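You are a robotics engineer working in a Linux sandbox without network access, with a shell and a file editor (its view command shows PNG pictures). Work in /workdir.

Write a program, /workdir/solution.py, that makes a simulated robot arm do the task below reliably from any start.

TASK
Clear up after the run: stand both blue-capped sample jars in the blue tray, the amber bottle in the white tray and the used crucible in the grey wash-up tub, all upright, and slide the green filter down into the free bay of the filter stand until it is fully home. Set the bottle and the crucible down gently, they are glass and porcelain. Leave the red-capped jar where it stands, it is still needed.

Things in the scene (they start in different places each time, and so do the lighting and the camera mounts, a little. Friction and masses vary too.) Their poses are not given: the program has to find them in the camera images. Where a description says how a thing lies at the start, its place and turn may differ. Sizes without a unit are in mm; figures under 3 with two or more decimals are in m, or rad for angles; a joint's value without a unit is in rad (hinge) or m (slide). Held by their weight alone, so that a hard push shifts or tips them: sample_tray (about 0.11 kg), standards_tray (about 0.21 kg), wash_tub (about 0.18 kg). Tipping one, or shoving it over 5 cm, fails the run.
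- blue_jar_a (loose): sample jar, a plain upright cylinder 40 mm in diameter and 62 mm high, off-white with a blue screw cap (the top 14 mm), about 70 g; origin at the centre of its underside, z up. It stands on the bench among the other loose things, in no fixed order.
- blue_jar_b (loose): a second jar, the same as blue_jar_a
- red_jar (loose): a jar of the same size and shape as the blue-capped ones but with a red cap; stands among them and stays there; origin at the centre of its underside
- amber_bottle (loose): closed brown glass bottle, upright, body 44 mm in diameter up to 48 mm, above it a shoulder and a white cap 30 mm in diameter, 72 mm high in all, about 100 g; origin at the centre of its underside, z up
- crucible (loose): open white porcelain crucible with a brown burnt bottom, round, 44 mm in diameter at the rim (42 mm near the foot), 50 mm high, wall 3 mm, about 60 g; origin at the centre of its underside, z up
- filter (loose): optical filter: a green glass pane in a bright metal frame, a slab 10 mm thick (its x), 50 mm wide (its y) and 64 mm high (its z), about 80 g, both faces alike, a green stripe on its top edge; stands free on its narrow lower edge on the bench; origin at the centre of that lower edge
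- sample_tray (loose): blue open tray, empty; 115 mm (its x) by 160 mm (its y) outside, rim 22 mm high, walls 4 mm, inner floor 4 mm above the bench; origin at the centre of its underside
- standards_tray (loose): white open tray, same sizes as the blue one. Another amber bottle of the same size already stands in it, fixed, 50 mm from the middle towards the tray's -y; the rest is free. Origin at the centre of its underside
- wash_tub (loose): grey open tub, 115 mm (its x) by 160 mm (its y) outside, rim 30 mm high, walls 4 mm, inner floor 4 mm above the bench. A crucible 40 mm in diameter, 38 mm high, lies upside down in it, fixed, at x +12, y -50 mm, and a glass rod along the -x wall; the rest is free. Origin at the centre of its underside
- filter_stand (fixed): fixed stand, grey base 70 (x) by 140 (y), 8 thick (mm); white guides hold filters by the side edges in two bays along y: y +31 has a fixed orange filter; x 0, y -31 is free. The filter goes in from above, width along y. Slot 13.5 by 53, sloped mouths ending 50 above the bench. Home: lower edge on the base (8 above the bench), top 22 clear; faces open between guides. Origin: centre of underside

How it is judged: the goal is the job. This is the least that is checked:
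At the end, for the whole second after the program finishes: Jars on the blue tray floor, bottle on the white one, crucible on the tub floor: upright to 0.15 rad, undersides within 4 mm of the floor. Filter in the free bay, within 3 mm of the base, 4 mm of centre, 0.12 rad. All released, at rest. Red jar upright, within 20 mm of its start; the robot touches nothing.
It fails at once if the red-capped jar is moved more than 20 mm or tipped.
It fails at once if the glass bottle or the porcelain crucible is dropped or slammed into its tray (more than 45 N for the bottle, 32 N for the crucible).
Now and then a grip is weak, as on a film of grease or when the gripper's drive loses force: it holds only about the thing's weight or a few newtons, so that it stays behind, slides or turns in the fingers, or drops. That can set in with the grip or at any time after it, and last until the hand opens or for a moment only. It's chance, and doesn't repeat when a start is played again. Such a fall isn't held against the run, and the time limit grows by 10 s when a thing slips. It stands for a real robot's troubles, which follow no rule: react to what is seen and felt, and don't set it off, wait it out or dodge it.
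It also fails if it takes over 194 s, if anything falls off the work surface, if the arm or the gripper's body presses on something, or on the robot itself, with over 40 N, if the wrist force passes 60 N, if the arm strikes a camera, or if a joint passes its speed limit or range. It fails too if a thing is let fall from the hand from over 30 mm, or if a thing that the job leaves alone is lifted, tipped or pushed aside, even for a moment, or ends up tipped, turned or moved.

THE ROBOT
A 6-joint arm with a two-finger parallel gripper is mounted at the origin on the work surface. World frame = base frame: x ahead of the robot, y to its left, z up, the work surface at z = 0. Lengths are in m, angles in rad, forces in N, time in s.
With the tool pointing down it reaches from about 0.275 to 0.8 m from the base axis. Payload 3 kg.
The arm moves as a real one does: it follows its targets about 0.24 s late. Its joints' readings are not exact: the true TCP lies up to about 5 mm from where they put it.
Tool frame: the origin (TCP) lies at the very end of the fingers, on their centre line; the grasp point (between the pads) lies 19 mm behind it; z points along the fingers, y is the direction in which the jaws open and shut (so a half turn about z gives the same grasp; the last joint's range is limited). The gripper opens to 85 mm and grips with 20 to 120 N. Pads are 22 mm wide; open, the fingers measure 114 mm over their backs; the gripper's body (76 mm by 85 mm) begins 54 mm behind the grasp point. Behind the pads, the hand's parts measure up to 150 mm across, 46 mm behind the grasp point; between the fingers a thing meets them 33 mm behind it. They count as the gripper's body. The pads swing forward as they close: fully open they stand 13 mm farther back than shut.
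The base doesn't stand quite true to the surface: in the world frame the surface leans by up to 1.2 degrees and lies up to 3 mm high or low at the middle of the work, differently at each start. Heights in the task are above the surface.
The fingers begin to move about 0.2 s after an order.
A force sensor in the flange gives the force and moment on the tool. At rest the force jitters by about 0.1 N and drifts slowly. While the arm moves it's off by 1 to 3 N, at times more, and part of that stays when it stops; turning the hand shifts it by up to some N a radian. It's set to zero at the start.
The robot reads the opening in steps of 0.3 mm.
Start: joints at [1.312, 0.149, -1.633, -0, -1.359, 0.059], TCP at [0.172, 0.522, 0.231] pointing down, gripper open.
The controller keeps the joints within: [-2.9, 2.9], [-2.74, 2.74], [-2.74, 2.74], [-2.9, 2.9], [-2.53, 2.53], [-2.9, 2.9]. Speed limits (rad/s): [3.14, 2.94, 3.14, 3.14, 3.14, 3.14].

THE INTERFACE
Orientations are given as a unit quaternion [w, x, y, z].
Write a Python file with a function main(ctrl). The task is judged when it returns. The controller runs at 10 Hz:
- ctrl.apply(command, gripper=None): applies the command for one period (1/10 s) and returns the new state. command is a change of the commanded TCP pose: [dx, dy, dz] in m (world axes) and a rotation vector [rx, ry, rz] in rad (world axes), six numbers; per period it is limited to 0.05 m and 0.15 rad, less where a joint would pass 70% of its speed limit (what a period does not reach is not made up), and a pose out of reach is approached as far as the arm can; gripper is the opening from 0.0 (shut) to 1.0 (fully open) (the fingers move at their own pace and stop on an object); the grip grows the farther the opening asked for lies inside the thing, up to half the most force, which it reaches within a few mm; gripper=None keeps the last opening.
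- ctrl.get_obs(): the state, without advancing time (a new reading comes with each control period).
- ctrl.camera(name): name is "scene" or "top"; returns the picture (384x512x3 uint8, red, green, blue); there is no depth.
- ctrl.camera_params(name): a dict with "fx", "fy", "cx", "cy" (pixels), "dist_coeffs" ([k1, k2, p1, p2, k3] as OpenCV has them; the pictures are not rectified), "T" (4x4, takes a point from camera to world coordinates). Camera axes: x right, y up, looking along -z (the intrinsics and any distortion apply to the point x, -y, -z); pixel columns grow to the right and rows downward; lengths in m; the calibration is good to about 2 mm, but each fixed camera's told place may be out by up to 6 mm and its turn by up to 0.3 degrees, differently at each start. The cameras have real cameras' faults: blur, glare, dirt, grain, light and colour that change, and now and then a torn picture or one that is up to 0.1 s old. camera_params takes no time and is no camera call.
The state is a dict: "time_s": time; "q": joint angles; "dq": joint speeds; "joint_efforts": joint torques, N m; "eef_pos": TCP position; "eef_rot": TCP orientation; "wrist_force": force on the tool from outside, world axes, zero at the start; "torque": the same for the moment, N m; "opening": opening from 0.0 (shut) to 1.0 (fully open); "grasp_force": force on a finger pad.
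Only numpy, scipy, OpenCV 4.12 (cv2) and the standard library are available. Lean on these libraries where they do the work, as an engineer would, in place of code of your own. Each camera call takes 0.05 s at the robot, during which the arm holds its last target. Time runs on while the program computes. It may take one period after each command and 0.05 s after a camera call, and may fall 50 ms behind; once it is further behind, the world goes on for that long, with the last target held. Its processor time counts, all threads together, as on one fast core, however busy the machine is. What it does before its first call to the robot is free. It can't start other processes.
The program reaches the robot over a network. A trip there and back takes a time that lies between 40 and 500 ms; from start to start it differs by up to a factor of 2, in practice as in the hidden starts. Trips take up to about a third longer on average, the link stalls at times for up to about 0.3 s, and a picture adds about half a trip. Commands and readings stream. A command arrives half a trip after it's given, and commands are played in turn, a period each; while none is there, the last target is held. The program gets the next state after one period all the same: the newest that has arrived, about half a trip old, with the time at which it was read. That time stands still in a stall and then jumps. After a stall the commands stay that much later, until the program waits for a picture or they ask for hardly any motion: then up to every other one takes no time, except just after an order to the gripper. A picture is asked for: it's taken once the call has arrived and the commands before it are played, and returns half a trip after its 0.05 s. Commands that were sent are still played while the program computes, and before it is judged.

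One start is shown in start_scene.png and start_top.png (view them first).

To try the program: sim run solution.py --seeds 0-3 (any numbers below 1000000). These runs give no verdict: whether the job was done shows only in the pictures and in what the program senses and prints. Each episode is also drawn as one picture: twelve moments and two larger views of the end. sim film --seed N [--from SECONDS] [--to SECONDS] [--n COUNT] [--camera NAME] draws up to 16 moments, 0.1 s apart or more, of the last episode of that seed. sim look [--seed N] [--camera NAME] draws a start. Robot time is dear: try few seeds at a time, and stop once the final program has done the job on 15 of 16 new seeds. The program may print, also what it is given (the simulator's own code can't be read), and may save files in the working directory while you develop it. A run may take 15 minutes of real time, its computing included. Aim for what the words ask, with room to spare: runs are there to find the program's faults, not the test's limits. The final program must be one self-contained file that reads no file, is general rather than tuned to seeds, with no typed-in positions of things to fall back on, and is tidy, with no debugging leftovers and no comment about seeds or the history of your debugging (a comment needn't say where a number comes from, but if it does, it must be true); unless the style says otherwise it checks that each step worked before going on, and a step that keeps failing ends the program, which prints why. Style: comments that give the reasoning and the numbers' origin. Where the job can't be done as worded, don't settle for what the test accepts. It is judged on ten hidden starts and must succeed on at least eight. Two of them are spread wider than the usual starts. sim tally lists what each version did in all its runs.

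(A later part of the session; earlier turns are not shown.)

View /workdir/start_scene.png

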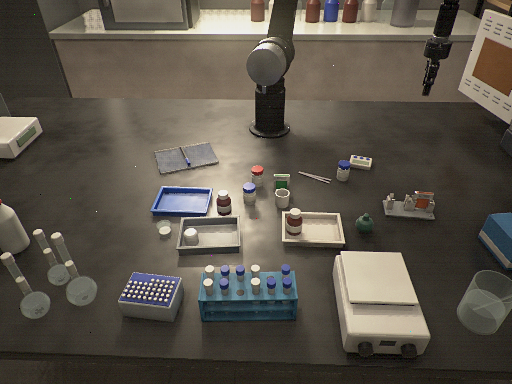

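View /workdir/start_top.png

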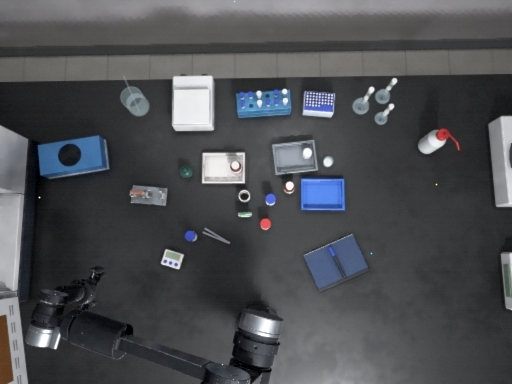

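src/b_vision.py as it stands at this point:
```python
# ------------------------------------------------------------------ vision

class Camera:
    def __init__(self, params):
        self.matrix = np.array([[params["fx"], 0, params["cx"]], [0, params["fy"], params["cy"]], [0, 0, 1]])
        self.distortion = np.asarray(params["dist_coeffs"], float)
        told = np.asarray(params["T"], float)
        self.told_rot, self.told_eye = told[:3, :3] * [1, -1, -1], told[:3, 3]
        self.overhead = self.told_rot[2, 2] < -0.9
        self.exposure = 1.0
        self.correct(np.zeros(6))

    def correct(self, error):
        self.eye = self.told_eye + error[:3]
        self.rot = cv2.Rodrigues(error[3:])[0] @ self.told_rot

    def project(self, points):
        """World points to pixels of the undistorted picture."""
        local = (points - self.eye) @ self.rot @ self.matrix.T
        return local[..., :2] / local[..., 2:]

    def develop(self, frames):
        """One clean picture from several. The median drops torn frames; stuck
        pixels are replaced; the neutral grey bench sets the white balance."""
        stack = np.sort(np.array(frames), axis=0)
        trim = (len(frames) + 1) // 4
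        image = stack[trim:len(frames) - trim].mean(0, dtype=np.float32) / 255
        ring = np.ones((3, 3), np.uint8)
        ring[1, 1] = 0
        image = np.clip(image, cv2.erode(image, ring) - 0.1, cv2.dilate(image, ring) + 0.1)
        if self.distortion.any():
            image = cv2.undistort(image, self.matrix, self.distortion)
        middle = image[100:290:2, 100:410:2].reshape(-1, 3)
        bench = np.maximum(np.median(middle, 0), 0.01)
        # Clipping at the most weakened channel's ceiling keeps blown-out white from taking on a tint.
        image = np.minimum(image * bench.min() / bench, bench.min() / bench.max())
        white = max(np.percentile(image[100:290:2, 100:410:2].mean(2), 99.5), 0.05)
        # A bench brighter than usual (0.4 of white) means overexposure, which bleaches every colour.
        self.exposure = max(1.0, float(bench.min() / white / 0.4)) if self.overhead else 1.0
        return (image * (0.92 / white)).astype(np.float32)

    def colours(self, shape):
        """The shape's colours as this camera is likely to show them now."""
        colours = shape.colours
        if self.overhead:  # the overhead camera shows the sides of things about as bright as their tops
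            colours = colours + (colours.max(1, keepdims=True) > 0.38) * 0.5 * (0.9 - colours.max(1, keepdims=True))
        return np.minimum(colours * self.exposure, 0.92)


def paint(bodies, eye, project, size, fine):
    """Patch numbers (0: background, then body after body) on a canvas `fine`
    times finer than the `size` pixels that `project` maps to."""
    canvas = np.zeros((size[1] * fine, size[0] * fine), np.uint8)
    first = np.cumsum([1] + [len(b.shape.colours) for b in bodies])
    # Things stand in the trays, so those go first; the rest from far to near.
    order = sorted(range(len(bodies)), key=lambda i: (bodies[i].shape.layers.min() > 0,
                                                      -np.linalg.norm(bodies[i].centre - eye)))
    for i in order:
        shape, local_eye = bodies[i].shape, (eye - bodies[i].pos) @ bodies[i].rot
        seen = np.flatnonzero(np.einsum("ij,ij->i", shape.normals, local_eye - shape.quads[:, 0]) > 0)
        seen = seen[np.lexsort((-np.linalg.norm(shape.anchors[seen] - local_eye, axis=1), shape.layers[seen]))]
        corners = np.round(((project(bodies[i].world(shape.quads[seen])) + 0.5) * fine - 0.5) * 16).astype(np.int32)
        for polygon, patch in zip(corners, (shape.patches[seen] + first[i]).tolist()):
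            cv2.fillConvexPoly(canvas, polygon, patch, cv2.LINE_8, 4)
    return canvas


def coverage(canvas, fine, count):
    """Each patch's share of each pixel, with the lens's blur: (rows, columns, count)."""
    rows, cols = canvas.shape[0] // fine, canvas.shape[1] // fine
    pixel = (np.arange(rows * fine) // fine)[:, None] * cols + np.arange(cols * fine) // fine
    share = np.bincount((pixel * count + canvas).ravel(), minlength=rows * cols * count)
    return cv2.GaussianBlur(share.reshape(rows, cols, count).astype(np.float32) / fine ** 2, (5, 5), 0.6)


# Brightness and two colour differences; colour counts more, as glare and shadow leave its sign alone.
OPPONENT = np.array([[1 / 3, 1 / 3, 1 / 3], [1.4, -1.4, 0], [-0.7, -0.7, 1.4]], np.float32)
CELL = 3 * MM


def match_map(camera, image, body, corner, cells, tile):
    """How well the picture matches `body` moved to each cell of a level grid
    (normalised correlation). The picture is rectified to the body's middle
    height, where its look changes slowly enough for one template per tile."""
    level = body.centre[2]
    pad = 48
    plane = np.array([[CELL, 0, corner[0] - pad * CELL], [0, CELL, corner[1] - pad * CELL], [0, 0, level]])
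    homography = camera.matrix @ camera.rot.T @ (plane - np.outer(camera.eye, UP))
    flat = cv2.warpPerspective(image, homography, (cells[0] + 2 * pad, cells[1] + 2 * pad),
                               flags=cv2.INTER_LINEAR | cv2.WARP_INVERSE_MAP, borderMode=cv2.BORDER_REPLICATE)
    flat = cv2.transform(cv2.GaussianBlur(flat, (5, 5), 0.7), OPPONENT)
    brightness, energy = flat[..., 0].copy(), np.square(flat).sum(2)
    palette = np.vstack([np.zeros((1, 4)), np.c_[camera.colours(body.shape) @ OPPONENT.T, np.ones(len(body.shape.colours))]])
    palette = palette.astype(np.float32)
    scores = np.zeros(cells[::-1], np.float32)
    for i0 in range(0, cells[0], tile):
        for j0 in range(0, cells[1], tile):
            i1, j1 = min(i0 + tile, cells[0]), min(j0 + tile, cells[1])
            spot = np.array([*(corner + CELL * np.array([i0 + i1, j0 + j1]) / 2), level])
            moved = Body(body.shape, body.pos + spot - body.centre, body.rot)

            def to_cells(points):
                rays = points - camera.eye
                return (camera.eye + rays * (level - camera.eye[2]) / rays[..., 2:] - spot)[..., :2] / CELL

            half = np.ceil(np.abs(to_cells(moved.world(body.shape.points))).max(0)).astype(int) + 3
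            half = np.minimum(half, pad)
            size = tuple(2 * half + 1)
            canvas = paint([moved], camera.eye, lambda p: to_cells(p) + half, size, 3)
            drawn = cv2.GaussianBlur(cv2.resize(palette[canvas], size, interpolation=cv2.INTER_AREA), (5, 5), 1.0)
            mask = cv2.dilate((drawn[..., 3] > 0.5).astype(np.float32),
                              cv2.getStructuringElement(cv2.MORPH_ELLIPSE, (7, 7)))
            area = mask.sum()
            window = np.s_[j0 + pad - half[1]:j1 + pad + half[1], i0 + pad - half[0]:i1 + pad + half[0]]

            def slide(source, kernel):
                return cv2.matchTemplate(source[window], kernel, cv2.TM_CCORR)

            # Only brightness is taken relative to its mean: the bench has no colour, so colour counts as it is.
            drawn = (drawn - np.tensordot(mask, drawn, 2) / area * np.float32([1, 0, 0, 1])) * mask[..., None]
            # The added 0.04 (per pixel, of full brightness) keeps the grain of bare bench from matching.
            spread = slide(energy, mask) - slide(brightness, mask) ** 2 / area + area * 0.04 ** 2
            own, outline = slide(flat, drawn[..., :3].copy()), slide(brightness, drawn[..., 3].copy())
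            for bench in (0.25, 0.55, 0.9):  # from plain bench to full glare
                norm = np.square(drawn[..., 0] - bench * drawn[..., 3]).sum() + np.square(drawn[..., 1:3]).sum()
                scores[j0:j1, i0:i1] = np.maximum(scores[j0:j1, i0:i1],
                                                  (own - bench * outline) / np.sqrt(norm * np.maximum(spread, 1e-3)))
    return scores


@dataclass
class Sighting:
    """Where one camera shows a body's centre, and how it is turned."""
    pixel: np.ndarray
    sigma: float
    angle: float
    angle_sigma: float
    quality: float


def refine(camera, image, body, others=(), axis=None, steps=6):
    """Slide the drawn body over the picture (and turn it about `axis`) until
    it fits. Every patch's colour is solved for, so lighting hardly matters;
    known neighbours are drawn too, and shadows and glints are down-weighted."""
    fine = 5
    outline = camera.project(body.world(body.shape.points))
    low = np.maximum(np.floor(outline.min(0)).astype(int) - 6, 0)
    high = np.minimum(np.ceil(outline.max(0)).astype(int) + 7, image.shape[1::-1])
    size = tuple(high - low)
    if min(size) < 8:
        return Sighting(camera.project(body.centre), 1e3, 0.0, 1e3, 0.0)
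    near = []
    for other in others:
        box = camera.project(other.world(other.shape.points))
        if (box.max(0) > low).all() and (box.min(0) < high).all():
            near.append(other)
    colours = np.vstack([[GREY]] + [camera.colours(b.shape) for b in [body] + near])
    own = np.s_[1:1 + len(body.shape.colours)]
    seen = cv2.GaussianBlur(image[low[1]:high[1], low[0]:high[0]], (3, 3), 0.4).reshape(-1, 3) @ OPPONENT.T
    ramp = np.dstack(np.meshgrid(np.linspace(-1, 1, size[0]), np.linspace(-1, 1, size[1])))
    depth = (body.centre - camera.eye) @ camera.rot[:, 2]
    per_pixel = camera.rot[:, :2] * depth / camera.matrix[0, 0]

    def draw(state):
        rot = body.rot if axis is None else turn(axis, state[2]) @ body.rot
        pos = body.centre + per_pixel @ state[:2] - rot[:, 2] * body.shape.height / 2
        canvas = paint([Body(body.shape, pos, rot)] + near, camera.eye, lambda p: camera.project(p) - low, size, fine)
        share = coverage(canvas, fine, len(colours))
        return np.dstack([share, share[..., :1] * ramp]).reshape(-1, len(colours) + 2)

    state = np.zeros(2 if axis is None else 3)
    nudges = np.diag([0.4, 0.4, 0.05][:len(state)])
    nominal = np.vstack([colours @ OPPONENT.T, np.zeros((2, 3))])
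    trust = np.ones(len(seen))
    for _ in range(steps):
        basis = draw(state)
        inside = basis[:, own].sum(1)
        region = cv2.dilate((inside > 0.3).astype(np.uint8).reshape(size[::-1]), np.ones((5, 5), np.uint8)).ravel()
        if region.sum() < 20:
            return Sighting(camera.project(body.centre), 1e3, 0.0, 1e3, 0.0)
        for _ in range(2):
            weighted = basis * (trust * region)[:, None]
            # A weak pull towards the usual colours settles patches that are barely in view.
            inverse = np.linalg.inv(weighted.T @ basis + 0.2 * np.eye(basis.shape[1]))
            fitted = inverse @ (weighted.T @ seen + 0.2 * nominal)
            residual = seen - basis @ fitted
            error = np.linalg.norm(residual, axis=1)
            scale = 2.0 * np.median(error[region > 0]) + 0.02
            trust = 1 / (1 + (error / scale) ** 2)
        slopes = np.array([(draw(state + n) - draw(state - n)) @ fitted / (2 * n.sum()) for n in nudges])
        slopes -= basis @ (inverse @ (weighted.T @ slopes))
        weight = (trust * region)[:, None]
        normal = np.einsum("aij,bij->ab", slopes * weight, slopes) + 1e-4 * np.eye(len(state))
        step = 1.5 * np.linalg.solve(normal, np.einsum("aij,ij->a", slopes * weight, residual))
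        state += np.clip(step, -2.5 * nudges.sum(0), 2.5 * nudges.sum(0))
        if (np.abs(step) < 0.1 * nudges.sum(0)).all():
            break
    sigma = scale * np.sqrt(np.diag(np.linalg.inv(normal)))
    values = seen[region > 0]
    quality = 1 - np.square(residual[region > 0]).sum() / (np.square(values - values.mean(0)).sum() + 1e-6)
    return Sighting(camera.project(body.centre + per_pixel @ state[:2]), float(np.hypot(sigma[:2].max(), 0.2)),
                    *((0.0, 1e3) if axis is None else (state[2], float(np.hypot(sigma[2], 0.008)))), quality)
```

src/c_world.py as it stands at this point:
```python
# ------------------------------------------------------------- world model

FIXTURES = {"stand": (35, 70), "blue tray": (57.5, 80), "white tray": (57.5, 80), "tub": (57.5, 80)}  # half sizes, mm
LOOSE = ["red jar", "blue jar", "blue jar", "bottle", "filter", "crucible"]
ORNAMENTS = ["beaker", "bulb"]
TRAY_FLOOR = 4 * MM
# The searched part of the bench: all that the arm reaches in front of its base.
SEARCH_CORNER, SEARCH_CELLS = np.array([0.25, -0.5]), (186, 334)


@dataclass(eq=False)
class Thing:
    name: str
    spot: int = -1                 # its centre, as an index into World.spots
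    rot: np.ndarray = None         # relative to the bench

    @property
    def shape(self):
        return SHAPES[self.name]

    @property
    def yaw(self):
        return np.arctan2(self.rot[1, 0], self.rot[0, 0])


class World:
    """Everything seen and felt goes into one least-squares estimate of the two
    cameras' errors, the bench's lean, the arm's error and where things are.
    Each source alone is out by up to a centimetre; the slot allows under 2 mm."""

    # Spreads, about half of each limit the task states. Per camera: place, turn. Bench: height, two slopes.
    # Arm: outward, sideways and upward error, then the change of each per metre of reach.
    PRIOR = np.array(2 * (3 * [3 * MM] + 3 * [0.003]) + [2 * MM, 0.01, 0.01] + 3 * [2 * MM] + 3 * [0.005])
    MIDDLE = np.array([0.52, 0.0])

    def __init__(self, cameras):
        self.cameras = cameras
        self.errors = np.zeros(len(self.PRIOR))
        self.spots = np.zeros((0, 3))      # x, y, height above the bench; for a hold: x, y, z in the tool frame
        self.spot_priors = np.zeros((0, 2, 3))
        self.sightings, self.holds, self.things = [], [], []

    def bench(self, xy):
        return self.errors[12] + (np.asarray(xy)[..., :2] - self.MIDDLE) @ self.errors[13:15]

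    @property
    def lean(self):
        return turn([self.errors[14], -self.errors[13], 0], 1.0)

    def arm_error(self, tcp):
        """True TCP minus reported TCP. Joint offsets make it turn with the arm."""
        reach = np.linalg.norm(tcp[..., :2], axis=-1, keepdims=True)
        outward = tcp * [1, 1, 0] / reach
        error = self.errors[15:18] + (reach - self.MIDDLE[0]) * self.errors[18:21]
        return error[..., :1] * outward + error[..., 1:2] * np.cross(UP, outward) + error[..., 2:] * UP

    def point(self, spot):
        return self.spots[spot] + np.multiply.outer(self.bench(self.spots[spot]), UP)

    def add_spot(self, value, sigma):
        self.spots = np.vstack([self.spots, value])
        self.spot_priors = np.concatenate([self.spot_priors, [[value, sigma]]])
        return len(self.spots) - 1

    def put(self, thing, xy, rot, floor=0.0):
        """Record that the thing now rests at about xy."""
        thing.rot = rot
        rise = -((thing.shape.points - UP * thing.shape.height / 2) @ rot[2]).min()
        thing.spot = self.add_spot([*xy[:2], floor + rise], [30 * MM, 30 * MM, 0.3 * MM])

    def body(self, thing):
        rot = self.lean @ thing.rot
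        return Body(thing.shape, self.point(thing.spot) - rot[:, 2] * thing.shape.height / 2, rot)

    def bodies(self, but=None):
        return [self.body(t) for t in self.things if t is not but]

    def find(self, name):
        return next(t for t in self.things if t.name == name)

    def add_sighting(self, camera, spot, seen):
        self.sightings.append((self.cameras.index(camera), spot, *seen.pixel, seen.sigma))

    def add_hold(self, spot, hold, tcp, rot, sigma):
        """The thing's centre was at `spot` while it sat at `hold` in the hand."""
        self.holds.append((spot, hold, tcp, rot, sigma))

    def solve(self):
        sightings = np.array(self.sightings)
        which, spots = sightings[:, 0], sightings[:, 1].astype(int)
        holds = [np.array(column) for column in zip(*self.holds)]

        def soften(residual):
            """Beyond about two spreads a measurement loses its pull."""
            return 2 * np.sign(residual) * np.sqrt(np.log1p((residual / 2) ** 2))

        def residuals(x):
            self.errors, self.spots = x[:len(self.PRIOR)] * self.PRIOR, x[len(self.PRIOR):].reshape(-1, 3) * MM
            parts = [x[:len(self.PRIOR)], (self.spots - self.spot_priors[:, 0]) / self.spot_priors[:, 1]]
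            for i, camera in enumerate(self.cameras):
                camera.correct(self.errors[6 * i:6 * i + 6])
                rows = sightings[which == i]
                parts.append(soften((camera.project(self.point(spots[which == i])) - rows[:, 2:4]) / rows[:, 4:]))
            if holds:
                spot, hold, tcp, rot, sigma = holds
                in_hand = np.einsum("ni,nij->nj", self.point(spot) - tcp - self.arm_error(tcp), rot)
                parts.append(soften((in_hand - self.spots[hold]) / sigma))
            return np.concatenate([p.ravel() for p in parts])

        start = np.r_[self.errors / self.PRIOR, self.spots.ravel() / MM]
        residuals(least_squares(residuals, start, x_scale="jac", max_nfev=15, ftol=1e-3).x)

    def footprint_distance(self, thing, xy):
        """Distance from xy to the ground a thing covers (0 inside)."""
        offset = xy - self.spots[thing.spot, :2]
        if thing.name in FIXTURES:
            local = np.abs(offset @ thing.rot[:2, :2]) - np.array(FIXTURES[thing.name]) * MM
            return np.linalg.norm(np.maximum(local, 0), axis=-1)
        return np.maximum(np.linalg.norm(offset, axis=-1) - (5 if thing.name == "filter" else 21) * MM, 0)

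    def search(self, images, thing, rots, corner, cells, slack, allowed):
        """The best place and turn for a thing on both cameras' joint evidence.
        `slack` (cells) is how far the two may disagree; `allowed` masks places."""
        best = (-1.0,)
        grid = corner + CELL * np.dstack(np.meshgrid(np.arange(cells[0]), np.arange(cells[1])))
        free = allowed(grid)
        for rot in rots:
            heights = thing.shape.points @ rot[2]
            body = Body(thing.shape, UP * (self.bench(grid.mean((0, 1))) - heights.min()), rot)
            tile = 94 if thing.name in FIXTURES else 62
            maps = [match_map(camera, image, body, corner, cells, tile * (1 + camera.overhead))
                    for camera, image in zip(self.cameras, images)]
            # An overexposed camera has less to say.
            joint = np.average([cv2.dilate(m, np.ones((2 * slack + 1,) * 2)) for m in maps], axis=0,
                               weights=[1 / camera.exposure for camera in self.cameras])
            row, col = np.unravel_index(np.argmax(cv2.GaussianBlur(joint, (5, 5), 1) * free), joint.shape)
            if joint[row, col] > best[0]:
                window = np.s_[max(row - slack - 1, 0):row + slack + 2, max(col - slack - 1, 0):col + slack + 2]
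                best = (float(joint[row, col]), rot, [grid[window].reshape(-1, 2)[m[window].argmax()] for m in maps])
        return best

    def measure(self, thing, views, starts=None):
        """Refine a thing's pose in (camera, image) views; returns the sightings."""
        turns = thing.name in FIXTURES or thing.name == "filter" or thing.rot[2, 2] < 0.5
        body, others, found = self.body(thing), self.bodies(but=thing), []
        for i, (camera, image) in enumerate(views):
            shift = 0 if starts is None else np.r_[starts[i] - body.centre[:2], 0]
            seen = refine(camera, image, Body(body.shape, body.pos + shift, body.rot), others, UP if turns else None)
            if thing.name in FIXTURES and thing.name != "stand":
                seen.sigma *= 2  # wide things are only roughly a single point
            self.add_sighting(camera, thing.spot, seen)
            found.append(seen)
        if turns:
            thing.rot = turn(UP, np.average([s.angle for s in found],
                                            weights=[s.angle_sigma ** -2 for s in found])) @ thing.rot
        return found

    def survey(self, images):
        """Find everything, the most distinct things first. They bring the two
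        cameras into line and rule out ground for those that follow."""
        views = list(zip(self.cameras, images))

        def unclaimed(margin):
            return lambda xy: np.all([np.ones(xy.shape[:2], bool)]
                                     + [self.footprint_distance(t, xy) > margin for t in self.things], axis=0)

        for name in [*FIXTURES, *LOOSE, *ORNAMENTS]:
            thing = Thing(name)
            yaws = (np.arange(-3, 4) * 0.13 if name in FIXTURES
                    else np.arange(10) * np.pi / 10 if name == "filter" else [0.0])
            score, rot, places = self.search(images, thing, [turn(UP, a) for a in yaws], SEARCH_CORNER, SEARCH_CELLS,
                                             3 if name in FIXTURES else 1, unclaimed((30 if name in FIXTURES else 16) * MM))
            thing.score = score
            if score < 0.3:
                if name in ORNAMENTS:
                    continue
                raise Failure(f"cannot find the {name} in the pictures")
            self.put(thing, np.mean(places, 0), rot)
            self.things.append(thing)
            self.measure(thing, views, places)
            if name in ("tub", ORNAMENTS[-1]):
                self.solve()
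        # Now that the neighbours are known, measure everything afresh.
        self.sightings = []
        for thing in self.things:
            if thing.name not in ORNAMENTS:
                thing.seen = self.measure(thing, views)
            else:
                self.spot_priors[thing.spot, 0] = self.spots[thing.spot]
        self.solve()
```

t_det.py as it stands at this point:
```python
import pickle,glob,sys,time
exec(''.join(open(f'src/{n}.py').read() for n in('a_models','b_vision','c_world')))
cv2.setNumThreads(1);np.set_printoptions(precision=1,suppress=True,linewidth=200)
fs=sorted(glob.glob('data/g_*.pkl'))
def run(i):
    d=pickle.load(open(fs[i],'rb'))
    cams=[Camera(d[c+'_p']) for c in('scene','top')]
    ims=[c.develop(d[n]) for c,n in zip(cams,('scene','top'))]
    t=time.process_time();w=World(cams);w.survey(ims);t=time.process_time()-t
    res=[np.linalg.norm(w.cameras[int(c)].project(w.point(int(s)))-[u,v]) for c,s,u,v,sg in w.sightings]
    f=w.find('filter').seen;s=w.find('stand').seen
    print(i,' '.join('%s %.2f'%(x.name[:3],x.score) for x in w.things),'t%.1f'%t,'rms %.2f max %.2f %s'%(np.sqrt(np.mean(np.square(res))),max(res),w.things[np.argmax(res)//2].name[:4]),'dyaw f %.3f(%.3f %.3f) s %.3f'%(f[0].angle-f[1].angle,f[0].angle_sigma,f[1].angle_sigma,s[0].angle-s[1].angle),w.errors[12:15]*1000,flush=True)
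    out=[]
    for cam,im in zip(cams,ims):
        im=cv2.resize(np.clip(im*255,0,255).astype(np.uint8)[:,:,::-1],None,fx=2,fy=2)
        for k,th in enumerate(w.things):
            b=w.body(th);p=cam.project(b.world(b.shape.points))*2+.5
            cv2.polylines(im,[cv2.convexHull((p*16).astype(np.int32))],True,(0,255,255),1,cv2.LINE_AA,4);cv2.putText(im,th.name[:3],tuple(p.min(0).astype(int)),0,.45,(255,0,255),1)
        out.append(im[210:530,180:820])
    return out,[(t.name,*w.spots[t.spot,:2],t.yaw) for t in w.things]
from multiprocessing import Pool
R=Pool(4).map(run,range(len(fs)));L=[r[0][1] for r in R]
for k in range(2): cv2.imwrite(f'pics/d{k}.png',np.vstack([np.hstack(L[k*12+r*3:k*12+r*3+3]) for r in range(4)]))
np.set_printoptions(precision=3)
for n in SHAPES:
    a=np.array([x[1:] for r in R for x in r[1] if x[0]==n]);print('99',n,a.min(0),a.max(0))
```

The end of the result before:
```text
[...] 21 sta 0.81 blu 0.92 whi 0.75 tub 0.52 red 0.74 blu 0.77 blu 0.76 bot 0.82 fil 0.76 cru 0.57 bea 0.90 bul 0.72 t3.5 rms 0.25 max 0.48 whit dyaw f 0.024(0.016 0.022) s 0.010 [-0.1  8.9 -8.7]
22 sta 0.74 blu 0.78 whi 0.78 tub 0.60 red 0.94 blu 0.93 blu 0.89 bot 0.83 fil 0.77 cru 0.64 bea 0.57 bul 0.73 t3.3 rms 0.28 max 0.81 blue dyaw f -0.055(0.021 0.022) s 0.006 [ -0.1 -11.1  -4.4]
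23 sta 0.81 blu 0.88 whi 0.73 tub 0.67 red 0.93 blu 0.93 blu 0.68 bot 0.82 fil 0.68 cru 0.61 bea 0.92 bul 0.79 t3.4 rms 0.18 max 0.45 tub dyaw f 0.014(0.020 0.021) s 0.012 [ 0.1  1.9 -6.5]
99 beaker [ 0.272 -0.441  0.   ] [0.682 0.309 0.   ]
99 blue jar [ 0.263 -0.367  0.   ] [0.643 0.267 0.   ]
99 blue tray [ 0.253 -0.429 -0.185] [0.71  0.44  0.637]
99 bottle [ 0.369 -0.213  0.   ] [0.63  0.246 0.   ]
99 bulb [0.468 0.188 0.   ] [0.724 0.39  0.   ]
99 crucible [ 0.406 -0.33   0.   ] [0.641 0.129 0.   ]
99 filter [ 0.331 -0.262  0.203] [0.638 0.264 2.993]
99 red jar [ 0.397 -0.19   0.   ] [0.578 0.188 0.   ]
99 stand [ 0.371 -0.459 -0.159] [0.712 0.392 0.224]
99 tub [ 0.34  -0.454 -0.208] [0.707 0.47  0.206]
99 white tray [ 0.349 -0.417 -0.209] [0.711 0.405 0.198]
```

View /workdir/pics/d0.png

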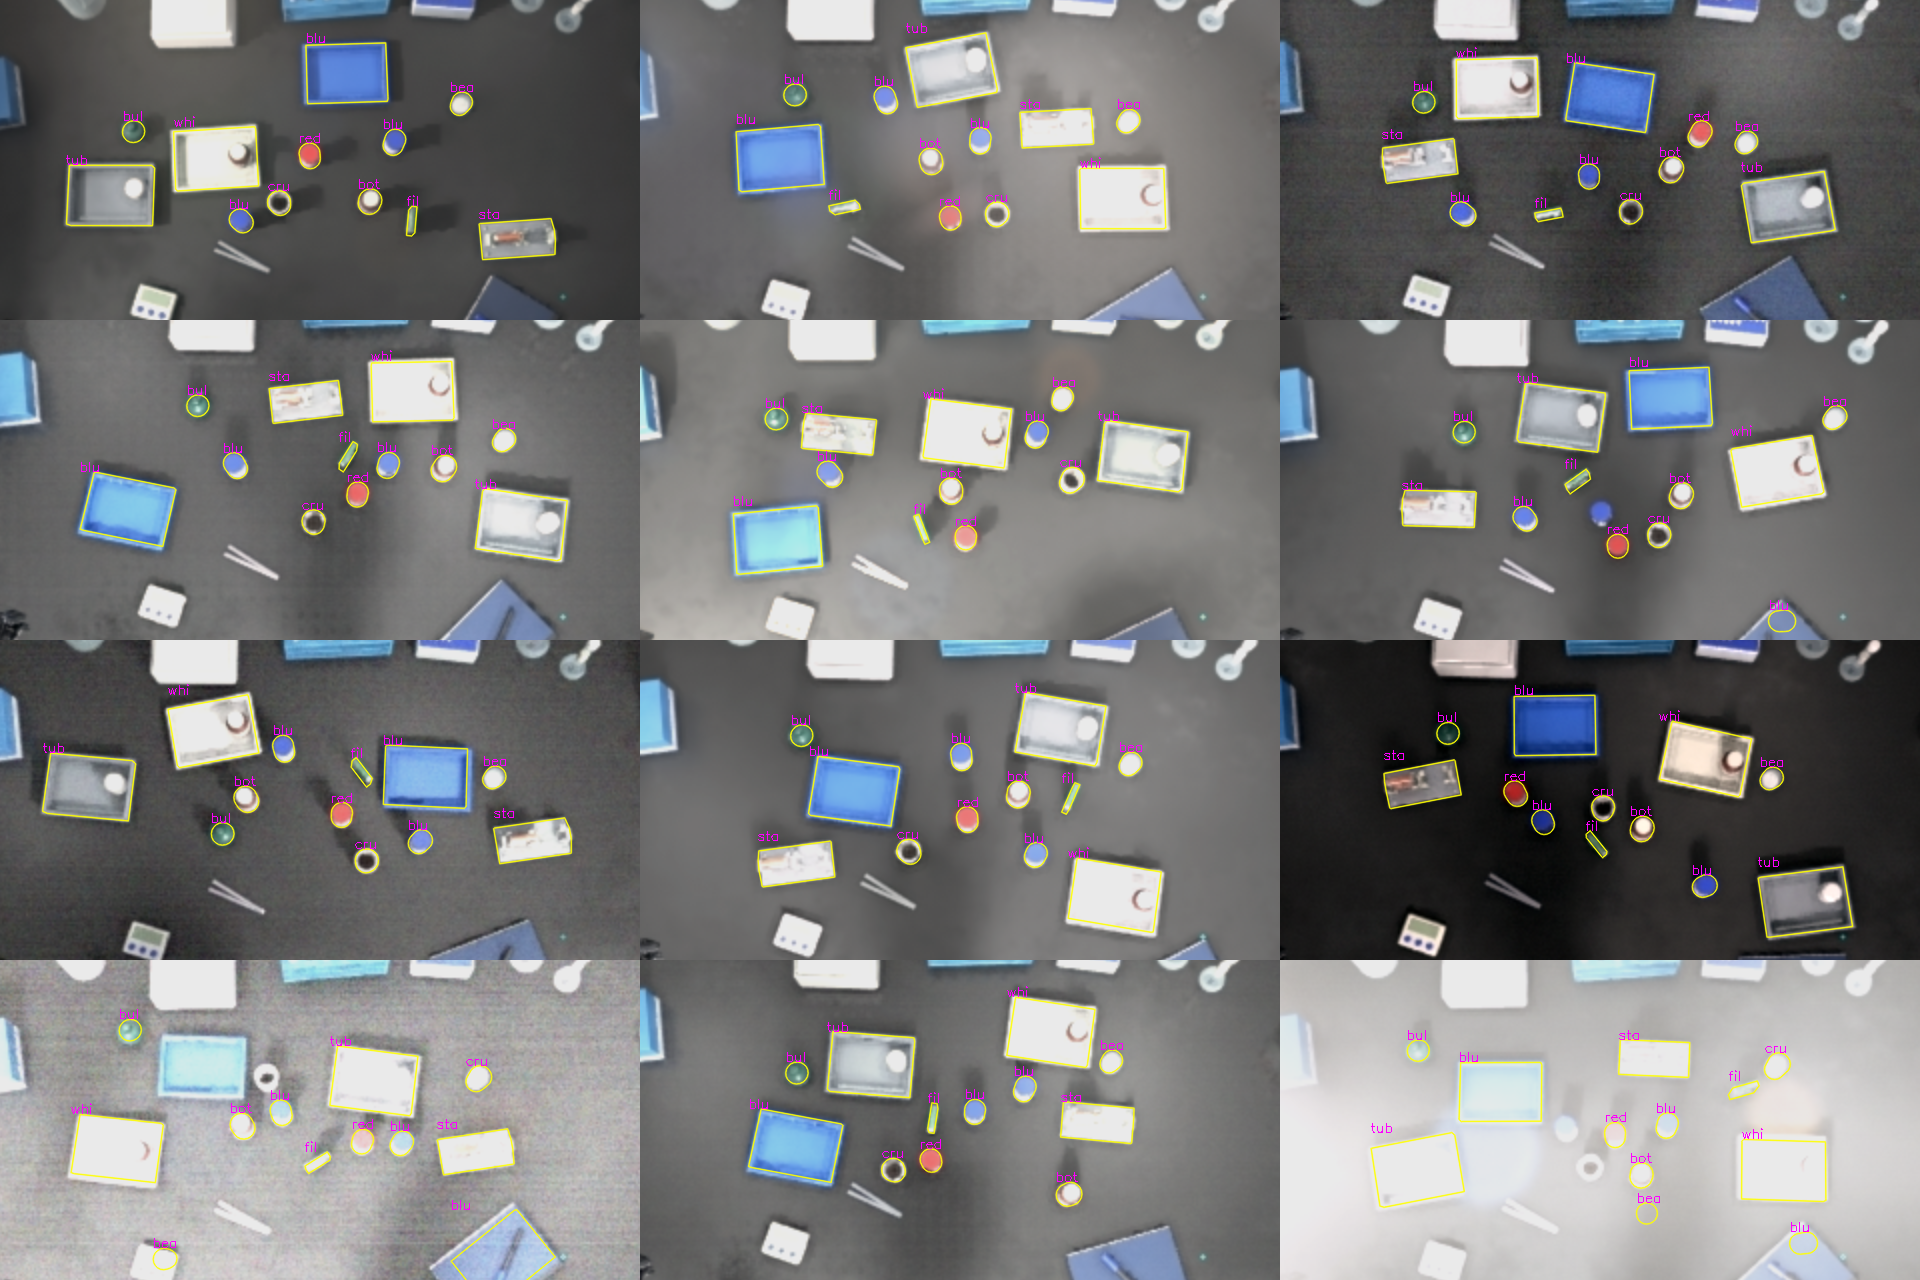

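```bash
cd /workdir; python3 - <<'E'
s=open('src/b_vision.py').read()
a=s.index("            # Only brightness is");b=s.index("    return scores")
s=s[:a]+'''            # Brightness is taken relative to its mean, colour relative to the bench just around the outline.
            ring = mask * (drawn[..., 3] < 0.15)
            drawn = (drawn - np.tensordot(mask, drawn, 2) / area * np.float32([1, 0, 0, 1])) * mask[..., None]
            own, outline = slide(flat, drawn[..., :3].copy()), slide(planes[0], drawn[..., 3].copy())
            spread = slide(energy, mask) - slide(planes[0], mask) ** 2 / area
            for k in (1, 2):
                around = slide(planes[k], ring / ring.sum())
                own -= around * drawn[..., k].sum()
                spread += around * (around * area - 2 * slide(planes[k], mask))
            for bench in (0.25, 0.55, 0.9):  # from plain bench to full glare
                norm = np.square(drawn[..., 0] - bench * drawn[..., 3]).sum() + np.square(drawn[..., 1:3]).sum()
                # The added share of `norm` marks down matches of the right pattern but far too little contrast.
                score = (own - bench * outline) / np.sqrt(norm * (np.maximum(spread, 0) + 0.15 * norm))
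                scores[j0:j1, i0:i1] = np.maximum(scores[j0:j1, i0:i1], score)
'''+s[b:]
s=s.replace("brightness, energy = flat[..., 0].copy()","planes, energy = cv2.split(flat)")
open('src/b_vision.py','w').write(s)
s=open('src/c_world.py').read()
s=s.replace('''LOOSE = ["red jar", "blue jar", "blue jar", "bottle", "filter", "crucible"]''','''SMALL = ["red jar", "bottle", "blue jar", "blue jar", "filter", "beaker", "bulb", "crucible"]''')
s=s.replace("[*FIXTURES, *LOOSE, *ORNAMENTS]","[*FIXTURES, *SMALL]").replace('''name in ("tub", ORNAMENTS[-1])''','''name in ("tub", "bottle", SMALL[-1])''')
open('src/c_world.py','w').write(s)
s=open('t_det.py').read()
s=s.replace("def run(i):",'''_s=World.search
def srch(self,images,thing,rots,corner,cells,slack,allowed):
    b=_s(self,images,thing,rots,corner,cells,slack,allowed);p=np.mean(b[2],0)
    t=time.process_time()
    b2=_s(self,images,thing,rots,corner,cells,slack,lambda g:allowed(g)&(np.linalg.norm(g-p,axis=-1)>(.1 if thing.name in FIXTURES else .04)))
    thing.second=b2[0];return b
World.search=srch
def run(i):''').replace("'%s %.2f'%(x.name[:3],x.score)","'%s %2.0f/%2.0f'%(x.name[:3],x.score*100,x.second*100)")
open('t_det.py','w').write(s)
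E
OMP_NUM_THREADS=1 python3 t_det.py | sort -n | cut -c1-175
```

```text
0 sta 75/43 blu 76/21 whi 70/45 tub 70/50 red 85/29 bot 76/43 blu 82/81 blu 81/21 fil 63/37 bea 91/54 bul 55/39 cru 74/37 t7.4 rms 0.12 max 0.28 whit dyaw f 0.029(0.015 0.021)
1 sta 63/39 blu 71/23 whi 69/33 tub 50/45 red 70/29 bot 68/40 blu 80/54 blu 54/29 fil 58/48 bea 86/57 bul 61/36 cru 76/44 t7.1 rms 0.29 max 0.86 whit dyaw f 0.026(0.029 0.019)
2 sta 74/43 blu 74/31 whi 66/41 tub 71/47 red 82/26 bot 78/41 blu 74/63 blu 63/22 fil 69/46 bea 90/53 bul 62/38 cru 67/41 t7.3 rms 0.24 max 0.53 filt dyaw f -0.007(0.021 0.018
3 sta 74/43 blu 74/28 whi 69/42 tub 66/42 red 69/30 bot 75/36 blu 71/68 blu 68/25 fil 67/42 bea 88/56 bul 65/33 cru 76/42 t7.1 rms 0.17 max 0.30 tub dyaw f 0.010(0.015 0.022) 
4 sta 70/40 blu 60/25 whi 75/43 tub 73/44 red 77/30 bot 78/35 blu 78/67 blu 67/31 fil 64/58 bea 91/53 bul 72/33 cru 70/41 t7.6 rms 0.20 max 0.43 whit dyaw f -0.006(0.026 0.022
5 sta 72/39 blu 73/22 whi 71/40 tub 73/47 red 72/28 bot 72/43 blu 64/52 blu 52/24 fil 71/40 bea 91/54 bul 63/35 cru 54/44 t7.2 rms 0.20 max 0.41 blue dyaw f 0.054(0.020 0.020)
6 sta 68/41 blu 58/25 whi 66/39 tub 69/47 red 80/28 bot 78/40 blu 82/68 blu 68/20 fil 65/36 bea 72/49 bul 54/35 cru 64/43 t7.4 rms 0.22 max 0.64 blue dyaw f -0.035(0.017 0.025
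7 sta 70/41 blu 72/22 whi 70/40 tub 65/44 red 73/28 bot 69/36 blu 67/56 blu 56/24 fil 69/42 bea 89/53 bul 59/34 cru 59/46 t7.3 rms 0.29 max 1.04 whit dyaw f 0.064(0.019 0.020)
8 sta 75/40 blu 77/25 whi 67/44 tub 65/45 red 82/32 bot 79/41 blu 75/64 blu 64/23 fil 68/41 bea 87/53 bul 57/37 cru 54/40 t7.2 rms 0.29 max 0.88 blue dyaw f -0.097(0.015 0.019
9 sta 80/39 blu 39/33 whi 62/48 tub 72/41 red 70/31 bot 72/42 blu 76/57 blu 57/33 fil 70/40 bea 88/50 bul 63/36 cru 48/47 t7.5 rms 0.57 max 2.03 beak dyaw f 0.047(0.025 0.031)
10 sta 66/41 blu 72/28 whi 72/41 tub 72/45 red 72/30 bot 73/43 blu 56/50 blu 50/26 fil 56/39 bea 89/54 bul 61/34 cru 51/47 t7.4 rms 0.34 max 0.79 filt dyaw f 0.026(0.015 0.017
11 sta 72/39 blu 52/26 whi 70/50 tub 66/46 red 56/29 bot 72/46 blu 69/40 blu 40/31 fil 61/39 bea 86/58 bul 49/31 cru 43/40 t7.3 rms 1.04 max 4.39 beak dyaw f -0.022(0.021 0.04
12 sta 75/42 blu 76/23 whi 69/41 tub 72/44 red 80/28 bot 76/38 blu 79/76 blu 76/27 fil 67/39 bea 90/56 bul 52/37 cru 72/38 t7.3 rms 0.19 max 0.42 blue dyaw f 0.061(0.020 0.020
13 sta 66/41 blu 68/22 whi 74/40 tub 78/43 red 81/27 bot 76/37 blu 78/71 blu 71/24 fil 63/43 bea 91/56 bul 61/37 cru 73/35 t7.1 rms 0.19 max 0.47 blue dyaw f -0.017(0.018 0.02
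14 sta 70/42 blu 69/25 whi 75/44 tub 69/47 red 79/25 bot 72/46 blu 78/76 blu 76/22 fil 67/47 bea 89/52 bul 55/32 cru 76/39 t7.2 rms 0.17 max 0.31 blue dyaw f 0.007(0.014 0.026
15 sta 66/41 blu 75/29 whi 76/39 tub 71/45 red 81/27 bot 71/37 blu 79/75 blu 75/23 fil 64/45 bea 88/54 bul 67/37 cru 57/41 t7.1 rms 0.25 max 0.78 blue dyaw f 0.023(0.017 0.022
16 sta 60/38 blu 70/23 whi 74/44 tub 63/42 red 74/23 bot 61/32 blu 76/73 blu 73/28 fil 62/29 bea 87/54 bul 49/32 cru 55/34 t7.5 rms 0.22 max 0.52 filt dyaw f 0.027(0.022 0.021
17 sta 61/43 blu 66/25 whi 66/42 tub 66/44 red 79/28 bot 76/38 blu 53/53 blu 53/26 fil 73/44 bea 79/56 bul 62/38 cru 75/47 t7.4 rms 0.28 max 0.70 blue dyaw f -0.008(0.024 0.01
18 sta 55/37 blu 60/25 whi 69/41 tub 67/43 red 62/27 bot 67/39 blu 64/64 blu 64/31 fil 64/50 bea 88/61 bul 53/36 cru 63/48 t7.2 rms 0.51 max 2.18 blue dyaw f -0.040(0.019 0.02
19 sta 64/38 blu 68/24 whi 66/36 tub 64/45 red 67/26 bot 67/42 blu 66/51 blu 51/30 fil 61/31 bea 87/54 bul 54/30 cru 60/45 t7.4 rms 0.17 max 0.47 whit dyaw f 0.010(0.019 0.019
20 sta 72/40 blu 79/28 whi 68/37 tub 69/47 red 78/25 bot 75/39 blu 64/60 blu 60/29 fil 61/36 bea 91/55 bul 56/37 cru 69/42 t7.1 rms 0.16 max 0.36 stan dyaw f -0.057(0.023 0.02
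21 sta 74/40 blu 69/23 whi 70/39 tub 50/41 red 56/30 bot 73/38 blu 66/66 blu 66/27 fil 69/33 bea 87/55 bul 58/34 cru 54/46 t7.0 rms 0.29 max 0.71 whit dyaw f 0.025(0.030 0.020
22 sta 70/43 blu 58/27 whi 73/40 tub 60/41 red 83/27 bot 74/39 blu 82/79 blu 79/22 fil 71/41 bea 64/52 bul 64/37 cru 63/47 t7.3 rms 0.29 max 0.77 blue dyaw f -0.054(0.021 0.02
23 sta 73/43 blu 61/21 whi 69/39 tub 66/47 red 80/27 bot 73/40 blu 78/57 blu 57/25 fil 60/40 bea 90/54 bul 67/36 cru 58/47 t7.1 rms 0.21 max 0.51 whit dyaw f 0.013(0.020 0.021
99 beaker [ 0.559 -0.44   0.   ] [ 0.682 -0.203  0.   ]
99 blue jar [ 0.365 -0.224  0.   ] [0.643 0.267 0.   ]
99 blue tray [ 0.371 -0.429 -0.186] [0.71  0.44  0.216]
99 bottle [ 0.369 -0.213  0.   ] [0.63  0.246 0.   ]
99 bulb [0.468 0.187 0.   ] [0.722 0.388 0.   ]
99 crucible [ 0.406 -0.262  0.   ] [0.641 0.129 0.   ]
99 filter [ 0.331 -0.262  0.203] [0.638 0.264 2.992]
99 red jar [ 0.398 -0.19   0.   ] [0.578 0.188 0.   ]
99 stand [ 0.371 -0.459 -0.16 ] [0.712 0.392 0.224]
99 tub [ 0.34  -0.454 -0.208] [0.707 0.47  0.205]
99 white tray [ 0.348 -0.417 -0.21 ] [0.711 0.406 0.199]
```

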